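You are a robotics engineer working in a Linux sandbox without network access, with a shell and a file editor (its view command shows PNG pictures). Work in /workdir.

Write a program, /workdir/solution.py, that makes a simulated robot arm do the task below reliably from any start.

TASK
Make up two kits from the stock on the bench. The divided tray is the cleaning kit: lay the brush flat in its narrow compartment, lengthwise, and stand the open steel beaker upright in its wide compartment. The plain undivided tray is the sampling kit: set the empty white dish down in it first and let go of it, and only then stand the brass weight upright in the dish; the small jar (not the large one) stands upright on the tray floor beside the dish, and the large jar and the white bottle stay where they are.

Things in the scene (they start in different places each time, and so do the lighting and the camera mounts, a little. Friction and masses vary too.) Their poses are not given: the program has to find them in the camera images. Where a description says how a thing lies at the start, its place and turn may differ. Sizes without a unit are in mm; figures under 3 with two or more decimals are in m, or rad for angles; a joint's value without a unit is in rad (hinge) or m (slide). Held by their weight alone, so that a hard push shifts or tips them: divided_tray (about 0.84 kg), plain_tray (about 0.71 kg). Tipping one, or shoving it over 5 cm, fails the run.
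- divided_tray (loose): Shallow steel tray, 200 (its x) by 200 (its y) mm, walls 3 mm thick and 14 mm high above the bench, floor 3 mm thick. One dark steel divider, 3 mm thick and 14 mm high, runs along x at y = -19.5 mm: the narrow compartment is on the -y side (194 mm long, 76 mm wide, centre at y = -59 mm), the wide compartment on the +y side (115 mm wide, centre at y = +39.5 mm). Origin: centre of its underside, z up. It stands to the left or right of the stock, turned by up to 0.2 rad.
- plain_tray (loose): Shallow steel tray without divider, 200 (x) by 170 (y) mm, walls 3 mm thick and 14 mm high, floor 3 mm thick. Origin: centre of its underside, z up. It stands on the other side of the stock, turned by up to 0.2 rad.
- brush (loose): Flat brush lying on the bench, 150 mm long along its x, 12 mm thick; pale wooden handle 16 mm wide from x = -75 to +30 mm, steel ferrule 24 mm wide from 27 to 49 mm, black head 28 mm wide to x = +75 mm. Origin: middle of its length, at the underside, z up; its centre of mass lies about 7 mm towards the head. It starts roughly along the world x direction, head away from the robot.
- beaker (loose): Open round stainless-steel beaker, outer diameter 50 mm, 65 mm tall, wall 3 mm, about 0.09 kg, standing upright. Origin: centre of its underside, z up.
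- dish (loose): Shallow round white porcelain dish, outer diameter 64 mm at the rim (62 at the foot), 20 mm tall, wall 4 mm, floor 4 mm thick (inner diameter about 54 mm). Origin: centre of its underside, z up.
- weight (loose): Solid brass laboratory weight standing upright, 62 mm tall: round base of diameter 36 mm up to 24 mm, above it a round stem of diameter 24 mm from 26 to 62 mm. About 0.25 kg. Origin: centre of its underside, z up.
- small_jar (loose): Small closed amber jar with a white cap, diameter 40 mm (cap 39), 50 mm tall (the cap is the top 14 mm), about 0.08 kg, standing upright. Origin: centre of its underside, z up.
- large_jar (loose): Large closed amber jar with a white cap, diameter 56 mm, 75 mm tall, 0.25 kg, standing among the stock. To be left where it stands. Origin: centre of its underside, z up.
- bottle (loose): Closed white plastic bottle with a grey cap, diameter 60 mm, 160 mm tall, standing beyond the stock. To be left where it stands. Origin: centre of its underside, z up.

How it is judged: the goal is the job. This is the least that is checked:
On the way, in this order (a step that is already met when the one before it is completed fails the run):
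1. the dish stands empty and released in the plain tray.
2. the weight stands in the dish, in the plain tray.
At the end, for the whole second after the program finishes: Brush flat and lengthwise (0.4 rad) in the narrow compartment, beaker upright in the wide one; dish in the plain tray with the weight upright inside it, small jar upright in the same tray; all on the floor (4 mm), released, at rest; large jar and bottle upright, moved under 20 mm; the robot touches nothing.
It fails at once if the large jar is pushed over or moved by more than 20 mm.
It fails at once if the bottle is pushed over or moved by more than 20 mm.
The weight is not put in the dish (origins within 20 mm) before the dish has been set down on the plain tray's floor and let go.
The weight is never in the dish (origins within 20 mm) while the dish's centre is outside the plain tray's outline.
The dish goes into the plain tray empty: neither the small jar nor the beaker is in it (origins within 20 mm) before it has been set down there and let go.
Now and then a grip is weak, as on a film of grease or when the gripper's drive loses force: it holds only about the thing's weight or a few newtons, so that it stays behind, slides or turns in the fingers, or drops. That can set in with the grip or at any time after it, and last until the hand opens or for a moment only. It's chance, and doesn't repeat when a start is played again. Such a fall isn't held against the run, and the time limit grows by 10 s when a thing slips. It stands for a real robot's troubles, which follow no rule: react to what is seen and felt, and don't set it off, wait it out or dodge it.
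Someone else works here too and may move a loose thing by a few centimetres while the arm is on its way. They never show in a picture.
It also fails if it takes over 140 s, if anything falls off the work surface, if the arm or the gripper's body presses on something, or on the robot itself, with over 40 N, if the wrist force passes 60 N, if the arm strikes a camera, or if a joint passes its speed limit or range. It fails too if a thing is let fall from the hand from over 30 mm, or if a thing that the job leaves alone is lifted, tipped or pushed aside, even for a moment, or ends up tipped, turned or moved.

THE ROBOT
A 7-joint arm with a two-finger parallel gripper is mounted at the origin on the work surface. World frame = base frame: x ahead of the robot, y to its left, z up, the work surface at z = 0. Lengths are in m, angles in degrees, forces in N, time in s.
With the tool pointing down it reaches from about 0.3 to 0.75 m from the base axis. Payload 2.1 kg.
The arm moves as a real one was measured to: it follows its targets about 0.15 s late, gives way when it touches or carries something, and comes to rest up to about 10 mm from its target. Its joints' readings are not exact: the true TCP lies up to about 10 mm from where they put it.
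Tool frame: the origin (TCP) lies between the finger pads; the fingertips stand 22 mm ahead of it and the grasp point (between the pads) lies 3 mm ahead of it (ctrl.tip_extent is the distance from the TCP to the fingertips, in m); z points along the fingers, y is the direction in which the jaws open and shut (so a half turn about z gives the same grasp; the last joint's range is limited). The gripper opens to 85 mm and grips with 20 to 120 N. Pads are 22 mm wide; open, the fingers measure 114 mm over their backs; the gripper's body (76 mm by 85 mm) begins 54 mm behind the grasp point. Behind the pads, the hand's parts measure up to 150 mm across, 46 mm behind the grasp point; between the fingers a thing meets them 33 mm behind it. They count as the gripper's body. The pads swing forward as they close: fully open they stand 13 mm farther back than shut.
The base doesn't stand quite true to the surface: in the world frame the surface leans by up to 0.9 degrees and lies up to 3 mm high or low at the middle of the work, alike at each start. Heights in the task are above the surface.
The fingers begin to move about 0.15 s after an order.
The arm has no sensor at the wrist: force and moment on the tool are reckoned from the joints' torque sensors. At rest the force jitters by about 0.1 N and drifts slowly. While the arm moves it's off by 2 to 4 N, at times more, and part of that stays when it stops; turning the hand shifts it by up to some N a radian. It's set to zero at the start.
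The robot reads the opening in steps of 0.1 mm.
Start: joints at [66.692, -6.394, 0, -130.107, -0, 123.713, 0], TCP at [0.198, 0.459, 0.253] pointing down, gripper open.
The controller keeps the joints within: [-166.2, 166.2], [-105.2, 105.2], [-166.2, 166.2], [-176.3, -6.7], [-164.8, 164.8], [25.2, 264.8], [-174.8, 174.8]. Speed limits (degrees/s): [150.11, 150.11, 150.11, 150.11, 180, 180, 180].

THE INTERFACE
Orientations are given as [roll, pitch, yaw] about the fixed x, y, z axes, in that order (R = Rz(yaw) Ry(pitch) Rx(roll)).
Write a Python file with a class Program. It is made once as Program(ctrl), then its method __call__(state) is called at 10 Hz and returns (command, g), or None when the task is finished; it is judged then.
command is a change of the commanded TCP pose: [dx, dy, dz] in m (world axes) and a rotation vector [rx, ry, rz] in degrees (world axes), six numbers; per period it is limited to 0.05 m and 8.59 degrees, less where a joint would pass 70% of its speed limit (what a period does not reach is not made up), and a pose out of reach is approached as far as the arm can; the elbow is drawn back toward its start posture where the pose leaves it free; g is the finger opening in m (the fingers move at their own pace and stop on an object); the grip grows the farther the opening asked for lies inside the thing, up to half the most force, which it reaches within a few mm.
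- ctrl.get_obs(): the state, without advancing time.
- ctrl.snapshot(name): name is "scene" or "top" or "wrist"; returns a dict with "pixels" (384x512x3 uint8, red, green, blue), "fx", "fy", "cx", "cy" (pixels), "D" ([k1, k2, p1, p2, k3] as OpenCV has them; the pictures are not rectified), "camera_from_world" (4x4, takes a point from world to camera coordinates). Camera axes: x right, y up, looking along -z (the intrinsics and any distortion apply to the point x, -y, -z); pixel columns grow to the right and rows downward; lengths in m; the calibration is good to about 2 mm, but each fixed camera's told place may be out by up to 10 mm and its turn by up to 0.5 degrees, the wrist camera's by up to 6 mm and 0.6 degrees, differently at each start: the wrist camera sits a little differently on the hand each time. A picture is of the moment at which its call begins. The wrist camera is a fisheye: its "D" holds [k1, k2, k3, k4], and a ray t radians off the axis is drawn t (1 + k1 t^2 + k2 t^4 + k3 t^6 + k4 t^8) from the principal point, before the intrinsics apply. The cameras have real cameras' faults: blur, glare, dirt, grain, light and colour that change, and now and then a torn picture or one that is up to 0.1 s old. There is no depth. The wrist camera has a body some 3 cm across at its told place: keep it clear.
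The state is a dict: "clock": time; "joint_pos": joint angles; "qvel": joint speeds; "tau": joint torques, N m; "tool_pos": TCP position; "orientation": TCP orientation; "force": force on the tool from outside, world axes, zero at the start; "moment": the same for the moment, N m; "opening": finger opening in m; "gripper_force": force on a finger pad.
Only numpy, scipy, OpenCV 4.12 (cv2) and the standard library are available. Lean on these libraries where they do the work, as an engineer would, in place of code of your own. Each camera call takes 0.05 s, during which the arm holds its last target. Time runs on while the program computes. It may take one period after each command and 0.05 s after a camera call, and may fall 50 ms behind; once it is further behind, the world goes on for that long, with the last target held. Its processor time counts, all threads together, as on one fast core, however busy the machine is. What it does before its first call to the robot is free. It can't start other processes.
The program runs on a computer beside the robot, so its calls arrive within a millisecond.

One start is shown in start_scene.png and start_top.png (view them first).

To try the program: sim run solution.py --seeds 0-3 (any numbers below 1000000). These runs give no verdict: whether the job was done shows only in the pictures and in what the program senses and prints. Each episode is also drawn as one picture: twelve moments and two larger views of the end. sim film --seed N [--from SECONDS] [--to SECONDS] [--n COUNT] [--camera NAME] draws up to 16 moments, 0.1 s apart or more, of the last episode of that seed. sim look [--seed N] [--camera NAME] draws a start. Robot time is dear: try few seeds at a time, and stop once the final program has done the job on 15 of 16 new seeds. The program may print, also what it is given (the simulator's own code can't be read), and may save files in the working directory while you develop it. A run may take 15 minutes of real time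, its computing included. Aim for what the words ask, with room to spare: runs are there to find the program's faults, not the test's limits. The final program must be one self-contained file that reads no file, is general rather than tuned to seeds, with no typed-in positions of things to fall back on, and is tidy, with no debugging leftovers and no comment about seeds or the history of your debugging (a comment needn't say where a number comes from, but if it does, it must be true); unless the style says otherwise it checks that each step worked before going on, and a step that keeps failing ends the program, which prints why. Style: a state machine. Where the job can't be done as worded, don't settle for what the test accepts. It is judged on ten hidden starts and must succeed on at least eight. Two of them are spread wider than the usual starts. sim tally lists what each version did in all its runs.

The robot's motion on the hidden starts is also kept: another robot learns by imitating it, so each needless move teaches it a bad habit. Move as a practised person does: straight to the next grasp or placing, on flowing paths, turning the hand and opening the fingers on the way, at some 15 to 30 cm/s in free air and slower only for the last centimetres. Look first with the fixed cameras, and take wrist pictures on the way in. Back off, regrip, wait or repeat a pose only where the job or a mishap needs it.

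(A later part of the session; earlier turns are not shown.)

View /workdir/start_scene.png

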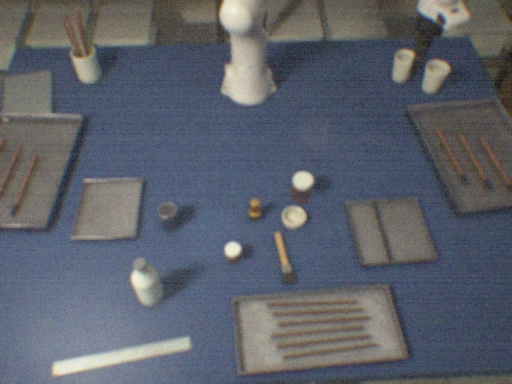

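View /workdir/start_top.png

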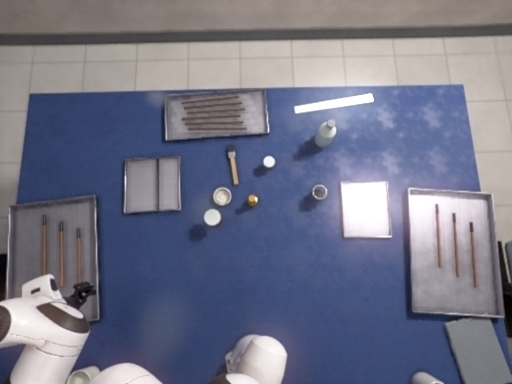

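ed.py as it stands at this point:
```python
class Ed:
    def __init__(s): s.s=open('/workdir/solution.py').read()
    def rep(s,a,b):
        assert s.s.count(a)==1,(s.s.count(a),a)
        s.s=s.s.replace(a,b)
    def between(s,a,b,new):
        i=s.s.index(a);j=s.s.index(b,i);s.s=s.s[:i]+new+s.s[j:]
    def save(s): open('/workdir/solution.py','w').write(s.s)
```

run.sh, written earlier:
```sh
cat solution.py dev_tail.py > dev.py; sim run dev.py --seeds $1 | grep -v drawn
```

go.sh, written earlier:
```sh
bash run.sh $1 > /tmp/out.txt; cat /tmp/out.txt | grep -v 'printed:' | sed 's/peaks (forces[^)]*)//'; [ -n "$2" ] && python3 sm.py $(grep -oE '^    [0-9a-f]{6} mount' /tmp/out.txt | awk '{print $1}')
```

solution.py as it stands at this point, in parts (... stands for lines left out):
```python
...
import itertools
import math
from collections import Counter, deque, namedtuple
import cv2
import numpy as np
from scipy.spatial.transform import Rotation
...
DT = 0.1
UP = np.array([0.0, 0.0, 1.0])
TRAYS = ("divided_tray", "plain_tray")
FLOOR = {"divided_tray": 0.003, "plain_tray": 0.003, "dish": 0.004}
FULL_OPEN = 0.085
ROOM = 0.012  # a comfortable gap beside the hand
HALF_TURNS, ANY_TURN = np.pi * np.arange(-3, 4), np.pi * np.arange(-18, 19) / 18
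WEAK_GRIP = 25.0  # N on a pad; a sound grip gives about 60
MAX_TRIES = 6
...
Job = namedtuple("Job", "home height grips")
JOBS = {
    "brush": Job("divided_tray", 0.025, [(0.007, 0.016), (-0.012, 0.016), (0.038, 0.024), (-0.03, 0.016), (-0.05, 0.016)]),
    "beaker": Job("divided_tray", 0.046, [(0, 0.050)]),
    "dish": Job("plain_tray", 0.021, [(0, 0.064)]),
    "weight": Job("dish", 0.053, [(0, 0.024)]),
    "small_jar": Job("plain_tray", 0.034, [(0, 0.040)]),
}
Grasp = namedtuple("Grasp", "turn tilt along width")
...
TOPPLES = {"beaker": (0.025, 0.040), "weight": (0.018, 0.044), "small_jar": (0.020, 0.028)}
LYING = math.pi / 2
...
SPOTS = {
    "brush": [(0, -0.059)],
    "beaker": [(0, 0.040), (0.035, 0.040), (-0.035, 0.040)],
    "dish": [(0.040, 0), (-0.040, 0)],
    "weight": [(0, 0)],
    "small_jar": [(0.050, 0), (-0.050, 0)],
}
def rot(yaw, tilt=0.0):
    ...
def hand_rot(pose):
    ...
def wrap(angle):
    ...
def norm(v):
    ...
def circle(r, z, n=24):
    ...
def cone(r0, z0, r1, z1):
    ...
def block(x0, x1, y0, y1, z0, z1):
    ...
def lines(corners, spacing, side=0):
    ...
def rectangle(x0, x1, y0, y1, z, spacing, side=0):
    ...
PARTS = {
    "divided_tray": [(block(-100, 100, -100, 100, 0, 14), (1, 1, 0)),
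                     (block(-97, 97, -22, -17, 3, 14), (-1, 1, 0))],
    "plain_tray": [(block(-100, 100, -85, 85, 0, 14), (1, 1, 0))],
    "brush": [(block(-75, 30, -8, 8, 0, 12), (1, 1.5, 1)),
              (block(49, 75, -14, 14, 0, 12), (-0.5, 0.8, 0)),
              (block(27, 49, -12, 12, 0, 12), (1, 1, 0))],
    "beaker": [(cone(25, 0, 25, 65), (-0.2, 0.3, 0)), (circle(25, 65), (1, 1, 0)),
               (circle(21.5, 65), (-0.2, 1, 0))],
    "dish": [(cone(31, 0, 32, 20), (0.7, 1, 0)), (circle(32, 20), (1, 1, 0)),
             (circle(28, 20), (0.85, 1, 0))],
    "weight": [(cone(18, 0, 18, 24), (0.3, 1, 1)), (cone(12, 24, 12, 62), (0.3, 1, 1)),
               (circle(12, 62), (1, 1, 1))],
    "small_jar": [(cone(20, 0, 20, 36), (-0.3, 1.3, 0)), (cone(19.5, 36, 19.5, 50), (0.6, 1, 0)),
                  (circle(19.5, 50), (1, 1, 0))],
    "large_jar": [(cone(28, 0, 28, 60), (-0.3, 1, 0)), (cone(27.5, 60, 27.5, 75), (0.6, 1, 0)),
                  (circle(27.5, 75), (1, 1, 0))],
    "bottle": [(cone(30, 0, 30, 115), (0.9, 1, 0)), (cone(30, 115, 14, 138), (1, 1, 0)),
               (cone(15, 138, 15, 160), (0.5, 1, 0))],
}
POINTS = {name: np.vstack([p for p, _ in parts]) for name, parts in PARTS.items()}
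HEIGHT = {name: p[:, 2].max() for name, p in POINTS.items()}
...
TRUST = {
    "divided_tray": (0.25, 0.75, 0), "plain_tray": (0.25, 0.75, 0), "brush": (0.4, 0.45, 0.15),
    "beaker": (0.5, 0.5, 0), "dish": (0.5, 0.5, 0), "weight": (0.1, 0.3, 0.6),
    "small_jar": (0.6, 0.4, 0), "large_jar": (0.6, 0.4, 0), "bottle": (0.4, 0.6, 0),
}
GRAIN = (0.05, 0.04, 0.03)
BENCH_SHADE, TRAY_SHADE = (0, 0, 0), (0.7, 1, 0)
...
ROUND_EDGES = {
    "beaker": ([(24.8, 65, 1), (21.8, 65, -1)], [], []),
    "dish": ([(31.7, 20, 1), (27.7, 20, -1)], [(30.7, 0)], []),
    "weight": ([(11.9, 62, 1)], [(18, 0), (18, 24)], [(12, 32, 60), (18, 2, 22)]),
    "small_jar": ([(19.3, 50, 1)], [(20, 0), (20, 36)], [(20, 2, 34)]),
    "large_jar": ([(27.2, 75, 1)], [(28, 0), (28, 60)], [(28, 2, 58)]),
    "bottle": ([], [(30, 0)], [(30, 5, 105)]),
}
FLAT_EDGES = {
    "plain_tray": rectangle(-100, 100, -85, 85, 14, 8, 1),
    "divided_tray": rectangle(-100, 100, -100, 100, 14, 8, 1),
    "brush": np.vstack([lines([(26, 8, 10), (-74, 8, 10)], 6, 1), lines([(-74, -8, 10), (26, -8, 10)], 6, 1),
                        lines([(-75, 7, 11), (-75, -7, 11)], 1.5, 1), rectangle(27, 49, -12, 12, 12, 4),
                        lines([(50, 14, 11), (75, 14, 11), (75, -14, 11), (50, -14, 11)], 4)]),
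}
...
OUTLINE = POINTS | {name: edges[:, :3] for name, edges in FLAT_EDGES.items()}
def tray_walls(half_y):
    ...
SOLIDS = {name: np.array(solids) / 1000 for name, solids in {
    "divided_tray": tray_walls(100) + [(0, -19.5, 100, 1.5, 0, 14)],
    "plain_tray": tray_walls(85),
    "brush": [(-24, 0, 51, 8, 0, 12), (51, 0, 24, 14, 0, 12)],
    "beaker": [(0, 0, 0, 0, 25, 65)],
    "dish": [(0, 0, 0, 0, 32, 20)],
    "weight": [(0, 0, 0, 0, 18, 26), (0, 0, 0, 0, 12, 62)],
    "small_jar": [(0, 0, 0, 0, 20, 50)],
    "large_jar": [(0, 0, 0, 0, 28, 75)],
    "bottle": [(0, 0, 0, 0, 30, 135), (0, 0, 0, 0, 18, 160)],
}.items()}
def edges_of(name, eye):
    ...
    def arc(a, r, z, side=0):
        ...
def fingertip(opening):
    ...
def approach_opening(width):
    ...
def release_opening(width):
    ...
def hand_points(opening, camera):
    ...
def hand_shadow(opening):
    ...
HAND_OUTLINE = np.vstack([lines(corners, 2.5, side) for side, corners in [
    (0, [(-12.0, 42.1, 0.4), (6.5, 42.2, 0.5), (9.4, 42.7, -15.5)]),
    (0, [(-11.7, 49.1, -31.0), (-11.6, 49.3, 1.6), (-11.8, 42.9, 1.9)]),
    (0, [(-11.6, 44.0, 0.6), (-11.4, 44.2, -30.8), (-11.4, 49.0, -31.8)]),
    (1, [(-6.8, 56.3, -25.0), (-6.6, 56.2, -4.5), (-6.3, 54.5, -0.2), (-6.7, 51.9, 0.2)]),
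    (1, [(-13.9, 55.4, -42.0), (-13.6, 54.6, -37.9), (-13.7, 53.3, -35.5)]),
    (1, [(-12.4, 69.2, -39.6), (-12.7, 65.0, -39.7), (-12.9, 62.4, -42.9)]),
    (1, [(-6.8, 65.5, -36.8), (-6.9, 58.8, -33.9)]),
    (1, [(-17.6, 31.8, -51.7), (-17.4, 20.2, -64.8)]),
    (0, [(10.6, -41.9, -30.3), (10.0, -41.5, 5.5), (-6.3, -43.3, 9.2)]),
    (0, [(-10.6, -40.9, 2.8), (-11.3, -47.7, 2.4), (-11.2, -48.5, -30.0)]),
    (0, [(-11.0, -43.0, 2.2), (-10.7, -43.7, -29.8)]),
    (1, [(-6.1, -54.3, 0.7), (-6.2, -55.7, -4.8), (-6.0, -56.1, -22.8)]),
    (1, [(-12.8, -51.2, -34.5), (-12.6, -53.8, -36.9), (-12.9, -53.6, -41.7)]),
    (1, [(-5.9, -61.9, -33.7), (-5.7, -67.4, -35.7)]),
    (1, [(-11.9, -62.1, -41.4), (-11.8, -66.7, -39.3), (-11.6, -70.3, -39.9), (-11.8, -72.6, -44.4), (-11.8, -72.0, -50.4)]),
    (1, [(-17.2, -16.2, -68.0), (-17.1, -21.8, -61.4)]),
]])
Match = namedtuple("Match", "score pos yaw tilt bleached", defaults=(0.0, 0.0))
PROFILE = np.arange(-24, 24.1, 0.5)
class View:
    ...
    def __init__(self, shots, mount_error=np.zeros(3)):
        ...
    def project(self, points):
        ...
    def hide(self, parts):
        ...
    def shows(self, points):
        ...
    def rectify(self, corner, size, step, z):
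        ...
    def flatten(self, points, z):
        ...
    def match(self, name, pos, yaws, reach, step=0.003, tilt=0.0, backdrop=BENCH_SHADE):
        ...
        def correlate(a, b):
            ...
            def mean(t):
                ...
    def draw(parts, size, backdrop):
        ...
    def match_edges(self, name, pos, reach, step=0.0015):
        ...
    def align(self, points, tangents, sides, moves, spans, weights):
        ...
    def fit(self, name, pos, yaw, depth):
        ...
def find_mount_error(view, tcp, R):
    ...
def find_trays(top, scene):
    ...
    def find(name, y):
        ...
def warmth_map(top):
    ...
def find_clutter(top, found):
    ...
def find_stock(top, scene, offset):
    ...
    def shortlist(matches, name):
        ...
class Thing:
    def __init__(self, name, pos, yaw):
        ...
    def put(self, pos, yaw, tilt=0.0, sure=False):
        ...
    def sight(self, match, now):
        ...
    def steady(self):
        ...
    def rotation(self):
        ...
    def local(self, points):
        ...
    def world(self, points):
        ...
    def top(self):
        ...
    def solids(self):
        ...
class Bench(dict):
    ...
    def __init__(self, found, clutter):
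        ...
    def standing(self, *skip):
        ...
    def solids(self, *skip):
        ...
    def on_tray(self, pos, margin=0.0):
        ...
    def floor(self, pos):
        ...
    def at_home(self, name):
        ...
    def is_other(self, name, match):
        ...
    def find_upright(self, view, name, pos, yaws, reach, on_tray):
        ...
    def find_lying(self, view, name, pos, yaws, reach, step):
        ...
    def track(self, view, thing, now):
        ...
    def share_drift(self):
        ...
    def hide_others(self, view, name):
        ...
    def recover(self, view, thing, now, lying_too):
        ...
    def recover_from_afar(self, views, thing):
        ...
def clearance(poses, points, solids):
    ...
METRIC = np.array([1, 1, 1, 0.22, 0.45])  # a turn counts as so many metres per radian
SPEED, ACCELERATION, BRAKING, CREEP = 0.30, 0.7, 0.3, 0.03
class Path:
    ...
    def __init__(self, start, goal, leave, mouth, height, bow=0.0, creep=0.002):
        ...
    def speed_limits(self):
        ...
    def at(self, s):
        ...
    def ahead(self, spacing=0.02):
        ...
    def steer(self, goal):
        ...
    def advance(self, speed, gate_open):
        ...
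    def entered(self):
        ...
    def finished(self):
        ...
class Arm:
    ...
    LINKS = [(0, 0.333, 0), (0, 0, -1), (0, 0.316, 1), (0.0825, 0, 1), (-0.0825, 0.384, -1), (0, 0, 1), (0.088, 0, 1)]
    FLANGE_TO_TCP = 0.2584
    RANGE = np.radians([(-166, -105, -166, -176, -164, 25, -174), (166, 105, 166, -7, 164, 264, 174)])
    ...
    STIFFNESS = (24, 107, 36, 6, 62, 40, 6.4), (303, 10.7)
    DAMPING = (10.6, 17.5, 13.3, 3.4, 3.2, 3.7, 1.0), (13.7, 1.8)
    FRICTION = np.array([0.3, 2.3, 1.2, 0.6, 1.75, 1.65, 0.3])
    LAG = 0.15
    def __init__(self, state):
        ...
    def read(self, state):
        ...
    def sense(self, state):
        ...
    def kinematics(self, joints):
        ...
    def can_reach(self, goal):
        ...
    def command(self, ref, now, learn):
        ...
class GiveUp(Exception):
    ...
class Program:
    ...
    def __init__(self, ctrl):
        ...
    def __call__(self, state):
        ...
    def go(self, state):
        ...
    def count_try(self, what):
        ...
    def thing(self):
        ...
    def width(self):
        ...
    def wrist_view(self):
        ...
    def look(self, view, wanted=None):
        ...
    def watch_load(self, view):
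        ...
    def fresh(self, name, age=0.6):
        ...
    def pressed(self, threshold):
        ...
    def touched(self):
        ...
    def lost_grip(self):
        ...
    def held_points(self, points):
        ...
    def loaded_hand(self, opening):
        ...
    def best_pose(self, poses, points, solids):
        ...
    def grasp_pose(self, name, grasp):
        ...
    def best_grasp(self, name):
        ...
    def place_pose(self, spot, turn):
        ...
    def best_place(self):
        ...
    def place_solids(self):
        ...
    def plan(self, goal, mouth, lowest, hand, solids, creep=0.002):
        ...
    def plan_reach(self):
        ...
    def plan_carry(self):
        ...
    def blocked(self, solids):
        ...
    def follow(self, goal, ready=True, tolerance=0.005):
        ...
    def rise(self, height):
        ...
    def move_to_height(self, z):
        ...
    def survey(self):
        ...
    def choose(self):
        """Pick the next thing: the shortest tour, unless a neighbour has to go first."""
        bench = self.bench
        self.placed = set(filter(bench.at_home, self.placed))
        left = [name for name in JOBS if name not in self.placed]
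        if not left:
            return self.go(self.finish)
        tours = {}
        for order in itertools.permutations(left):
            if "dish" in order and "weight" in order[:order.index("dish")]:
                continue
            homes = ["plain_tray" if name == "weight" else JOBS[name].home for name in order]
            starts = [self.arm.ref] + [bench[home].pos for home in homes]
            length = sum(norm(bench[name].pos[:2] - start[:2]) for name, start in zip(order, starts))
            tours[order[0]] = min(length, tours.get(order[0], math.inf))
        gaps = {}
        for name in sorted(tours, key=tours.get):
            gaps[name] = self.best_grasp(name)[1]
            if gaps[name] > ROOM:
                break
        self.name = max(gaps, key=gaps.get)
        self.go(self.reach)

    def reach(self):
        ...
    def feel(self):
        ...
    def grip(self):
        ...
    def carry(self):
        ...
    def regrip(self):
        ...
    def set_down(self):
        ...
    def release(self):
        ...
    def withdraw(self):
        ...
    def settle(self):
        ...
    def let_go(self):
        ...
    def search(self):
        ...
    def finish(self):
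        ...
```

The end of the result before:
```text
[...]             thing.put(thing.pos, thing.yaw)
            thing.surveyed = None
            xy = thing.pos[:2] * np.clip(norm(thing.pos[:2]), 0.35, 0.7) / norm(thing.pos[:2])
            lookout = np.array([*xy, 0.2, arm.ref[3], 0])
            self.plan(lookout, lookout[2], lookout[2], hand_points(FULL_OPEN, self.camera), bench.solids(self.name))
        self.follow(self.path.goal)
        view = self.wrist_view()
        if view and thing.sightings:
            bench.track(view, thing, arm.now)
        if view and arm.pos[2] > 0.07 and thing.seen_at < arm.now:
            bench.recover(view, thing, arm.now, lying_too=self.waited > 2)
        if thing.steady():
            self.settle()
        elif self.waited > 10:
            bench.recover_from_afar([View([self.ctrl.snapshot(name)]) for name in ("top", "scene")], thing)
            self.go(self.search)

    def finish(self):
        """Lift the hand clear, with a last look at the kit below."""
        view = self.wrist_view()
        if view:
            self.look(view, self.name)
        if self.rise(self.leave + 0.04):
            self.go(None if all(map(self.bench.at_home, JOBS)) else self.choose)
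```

```bash
cd /workdir && cat run.sh; bash go.sh 26-29 1; ls -t pics | head
```

```text
cat solution.py dev_tail.py > dev.py; sim run dev.py --seeds $1 | grep -v drawn
seed 26: ran (39.92 s, 0.67 s of it while the program computed)
  : {'wrist_N': 11.66, 'joint_speed': 0.33}
    669582 mount [-4.  -0.6 -0.1] 0.0 reach:small_jar | 4.7 grip | 9.1 reach:dish | 12.0 grip | 16.2 reach:beaker | 19.4 grip | 23.9 reach:brush | 26.5 feel | 27.1 grip | 30.7 reach:weight | 33.3 grip | 37.9 finish | 38.4 END
    final {'brush': [3, -55, 3], 'beaker': [42, 34, 0], 'dish': [-38, -2, 2], 'weight': [3, 1, 1], 'small_jar': [58, -4, 0]}
seed 27: ran (36.96 s, 0.61 s of it while the program computed)
  : {'wrist_N': 10.98, 'joint_speed': 0.3}; upsets: ['dish was moved 32 mm at 5.7 s']
    335b58 mount [ 0.8  3.9 -2.6] 0.0 reach:beaker | 3.7 grip | 8.2 reach:brush | 10.9 feel | 11.3 grip | 15.5 reach:dish | 17.7 grip | 22.8 reach:small_jar | 25.2 grip | 28.7 reach:weight | 31.6 grip | 34.9 finish | 35.4 END
    final {'brush': [5, -61, 4], 'beaker': [40, 42, -2], 'dish': [46, -2, 1], 'weight': [1, 2, 2], 'small_jar': [-50, 2, -1]}
seed 28: ran (39.15 s, 0.75 s of it while the program computed)
  : {'wrist_N': 13.71, 'joint_speed': 0.55}
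    The grip on the brush is weak.
    e35151 mount [ 2.9 -2.2 -3.3] 0.0 reach:dish | 4.5 grip | 8.9 reach:small_jar | 11.2 grip | 14.9 reach:brush | 18.1 feel | 18.3 grip | 19.0 regrip | 19.2 grip | 23.2 reach:beaker | 25.7 grip | 29.3 reach:weight | 31.9 grip | 37.1 finish | 37.6 END
    final {'brush': [-1, -59, 0], 'beaker': [34, 39, 0], 'dish': [46, -3, -2], 'weight': [4, 2, 1], 'small_jar': [-51, -7, -3]}
seed 29: ran (37.78 s, 0.73 s of it while the program computed)
  : {'wrist_N': 14.13, 'joint_speed': 0.48}
    1596fe mount [-2.2  1.   1.7] 0.0 reach:small_jar | 5.0 grip | 8.8 reach:dish | 11.2 grip | 14.9 reach:brush | 17.8 feel | 18.2 grip | 22.2 reach:beaker | 24.5 grip | 28.1 reach:weight | 30.8 grip | 35.7 finish | 36.2 END
    final {'brush': [2, -60, 1], 'beaker': [32, 40, 1], 'dish': [-37, -2, -2], 'weight': [5, 1, 0], 'small_jar': [60, -5, -2]}
4 run
== 669582 maxcpu [68, 86, 87, 91, 1099]
 5.2 grip small_jar yaw 40 err [ 0.7 -0.5  3.7] o37.6/60 Fz 1 wait 0 ->8.7 release top 93 err [-0.5 -0.7  2.5] wait 0 creep 4 weak [] 0
 12.5 grip dish yaw 0 err [-2.  -1.5  0.2] o60.4/67 Fz 0 wait 0 ->15.8 release top 91 err [0.3 0.  1.2] wait 0 creep 5 weak [] 0
 19.9 grip beaker yaw 0 err [-2.3 -0.3  1.9] o49.5/62 Fz 1 wait 0 ->23.5 release top 170 err [-0.9  1.   1.4] wait 0 creep 5 weak [] 0
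 27.6 grip brush yaw 40 err [-0.6  0.3 -2.4] o14.0/62 Fz 8 wait 0 ->30.3 release top 77 err [-2.  -3.7 -0.2] wait 0 creep 4 weak [] 0
 33.8 grip weight yaw 10 err [-0.7  0.1  1.8] o21.8/59 Fz 0 wait 0 ->37.5 release top 115 err [-1.1 -0.8 -0.5] wait 0 creep 5 weak [] 0
== 335b58 maxcpu [42, 44, 61, 61, 940]
 4.2 grip beaker yaw 60 err [-0.2  0.9  2.2] o49.6/62 Fz 3 wait 0 ->7.8 release top 103 err [-0.7  0.6  2.9] wait 0 creep 4 weak [] 0
 11.8 grip brush yaw 32 err [-0.4 -0.1 -2.2] o14.0/61 Fz 7 wait 0 ->15.1 release top 82 err [-2.1  2.1 -2.2] wait 0 creep 4 weak [] 0
 18.2 grip dish yaw 0 err [ 1.3 -0.8  3. ] o61.5/65 Fz 1 wait 0 ->22.4 release top 141 err [1.7 0.5 2.6] wait 0 creep 3 weak [] 0
 25.7 grip small_jar yaw 0 err [0.5 0.9 3.4] o37.5/60 Fz 3 wait 0 ->28.3 release top 84 err [-0.5 -1.3  3.1] wait 0 creep 3 weak [] 0
 32.1 grip weight yaw 0 err [0.4 0.6 0.9] o21.8/59 Fz 3 wait 0 ->34.5 release top 106 err [ 0.5 -1.  -0.2] wait 0 creep 3 weak [] 0
== e35151 maxcpu [59, 73, 84, 85, 1204]
 5.0 grip dish yaw 50 err [1.3 0.3 3.1] o61.9/65 Fz 2 wait 0 ->8.5 release top 114 err [ 0.1  0.6 -0.9] wait 0 creep 2 weak [] 0
 11.7 grip small_jar yaw 0 err [-1.8  0.4 -0.2] o37.5/60 Fz 3 wait 0 ->14.5 release top 100 err [ 0.   1.2 -0.1] wait 0 creep 6 weak [] 0
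 18.8 grip brush yaw 47 err [-0.2 -1.1 -0.4] o14.1/62 Fz 8 wait 0  19.6 grip brush yaw 47 err [ 2.7  1.8 -2.7] o13.7/59 Fz 3 wait 0 ->22.8 release top 119 err [2.4 1.  1.5] wait 0 creep 2 weak [] 0
 26.2 grip beaker yaw -10 err [0.5 0.7 2.1] o49.5/62 Fz 1 wait 0 ->28.9 release top 99 err [2.3 1.2 1. ] wait 0 creep 4 weak [] 0
 32.4 grip weight yaw -10 err [-2.  -0.7 -0.5] o21.8/59 Fz 2 wait 0 ->36.7 release top 119 err [ 0.2 -1.7  0.5] wait 0 creep 4 weak [] 0
== 1596fe maxcpu [56, 65, 67, 75, 1099]
 5.5 grip small_jar yaw 40 err [ 0.7 -0.7  2.7] o37.5/60 Fz 1 wait 0 ->8.4 release top 110 err [-0.7  1.3 -1. ] wait 0 creep 3 weak [8.0] 1
 11.7 grip dish yaw 0 err [-1.3 -0.1  1.2] o61.8/65 Fz 1 wait 0 ->14.5 release top 88 err [-0.6  0.9  0.3] wait 0 creep 6 weak [] 0
 18.7 grip brush yaw 13 err [-0.9 -0.5 -1.1] o14.1/61 Fz 10 wait 0 ->21.8 release top 129 err [0.8 1.2 2.3] wait 0 creep 3 weak [] 0
 25.0 grip beaker yaw 0 err [-0.9  0.1 -0.3] o48.7/62 Fz 3 wait 0 ->27.7 release top 100 err [ 1.7  2.1 -1.8] wait 0 creep 5 weak [25.5] 14
 31.3 grip weight yaw 0 err [-2.3 -0.   2.6] o21.8/59 Fz 2 wait 0 ->35.3 release top 113 err [-1.4  0.3  1.6] wait 0 creep 4 weak [] 0
film_48_29.png
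film_48_28.png
film_48_27.png
film_48_26.png
film_44_20.png
film_44_11.png
film_44_9.png
film_44_6.png
film_44_5.png
film_44_0.png
```

View /workdir/pics/film_48_26.png

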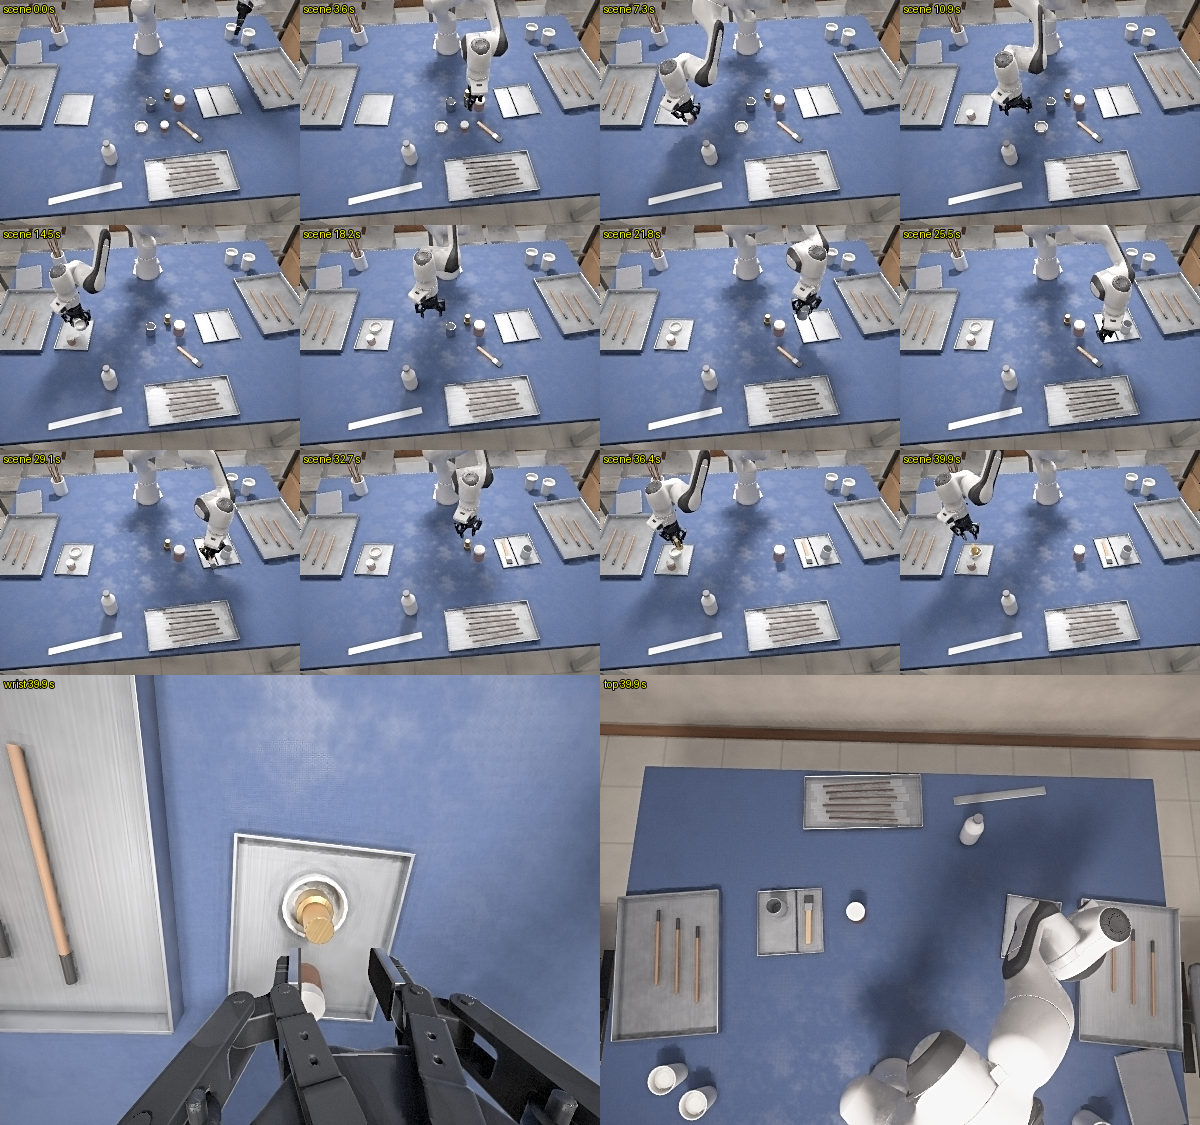

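```bash
cd /workdir && python3 - <<'E'
from ed import Ed
e=Ed()
e.rep('''            if "dish" in order and "weight" in order[:order.index("dish")]:
                continue
''','''            if "dish" in order and {"weight", "small_jar"} & set(order[:order.index("dish")]):
                continue
''')
e.save()
E
cat t11.py; cat > inj_tail.py <<'E'

_Q=Program
class Program(_Q):
    inj={}; 
    def __call__(s,st):
        r=super().__call__(st)
        if r is None: return r
        n=s.name
        if s.state==s.carry and n in DROP and n not in s.inj and s.path.done>DROP[n]*s.path.length:
            s.inj[n]=st['clock']; s.w=s.width; print('inject',n,round(st['clock'],1),np.round(st['tool_pos'],3))
        if any(0<=st['clock']-t<0.25 for t in s.inj.values()): return r[0],s.w+0.004
        return r
E
cat > inj.sh <<'E'
(cat solution.py dev_tail.py; echo "DROP=$2"; cat inj_tail.py) > dev.py; sim run dev.py --seeds $1 | grep -v 'printed:' | sed 's/peaks (forces[^)]*)//'
E
bash inj.sh 27 "dict(beaker=0.3,brush=0.4,dish=0.4,small_jar=0.3,weight=0.3)"
```

```text
from ld import *;import solution as s,time
for k in range(26):
    d=load(k);it={n:iter(d[n]*9) for n in('top','scene','wrist')}
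    class C:
        def snapshot(_,n):return next(it[n])
        def get_obs(_):return d['st']
    p=s.Program(C());t=time.process_time();p(d['st']);t=time.process_time()-t
    g={n:p.best_grasp(n) for n in s.JOBS}
    full=p.bench.solids;p.bench.solids=lambda *a:full(*s.JOBS)
    print(k,'%.2f'%t,p.name,(p.bench.clutter*1e3).round().astype(int).tolist(),round(g['brush'][0].along*1e3),' '.join('%s %.0f@%.0f/%.0f'%(n[:3],g[n][1]*1e3,np.degrees(g[n][0][0]),p.best_grasp(n)[1]*1e3) for n in g))
seed 27: ran (58.17 s, 1.12 s of it while the program computed)
  : {'wrist_N': 14.71, 'joint_speed': 0.4}; upsets: ['dish was moved 32 mm at 5.7 s']
    inject beaker 5.0 [0.425 0.12  0.097]
    The beaker is not held.
    inject brush 16.5 [ 0.643 -0.164  0.086]
    The brush is not held.
    inject dish 28.8 [ 0.533 -0.074  0.141]
    The dish is not held.
    inject small_jar 39.4 [0.606 0.243 0.069]
    The small_jar is not held.
    inject weight 50.2 [0.516 0.116 0.095]
    The weight is not held.
    335b58 mount [ 0.8  3.9 -2.6] 0.0 reach:beaker | 3.7 grip | 5.5 let_go | 5.8 search | 6.5 reach:beaker | 7.9 grip | 11.8 reach:brush | 14.5 feel | 15.0 grip | 17.1 let_go | 17.4 search | 18.9 reach:brush | 20.6 feel | 21.1 grip | 24.8 reach:dish | 26.9 grip | 29.5 let_go | 29.8 search | 30.2 reach:dish | 31.8 grip | 35.9 reach:small_jar | 38.3 grip | 39.9 let_go | 40.2 search | 41.4 reach:small_jar | 42.9 grip | 46.2 reach:weight | 49.1 grip | 50.7 let_go | 51.0 search | 51.4 reach:weight | 52.8 grip | 56.0 finish | 56.5 END
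    final {'brush': [5, -59, 2], 'beaker': [42, 41, -1], 'dish': [46, 1, 1], 'weight': [1, 1, 2], 'small_jar': [-51, 4, -1]}
seed 27 drawn, picture: /workdir/pics/film_49_27.png
1 run
```

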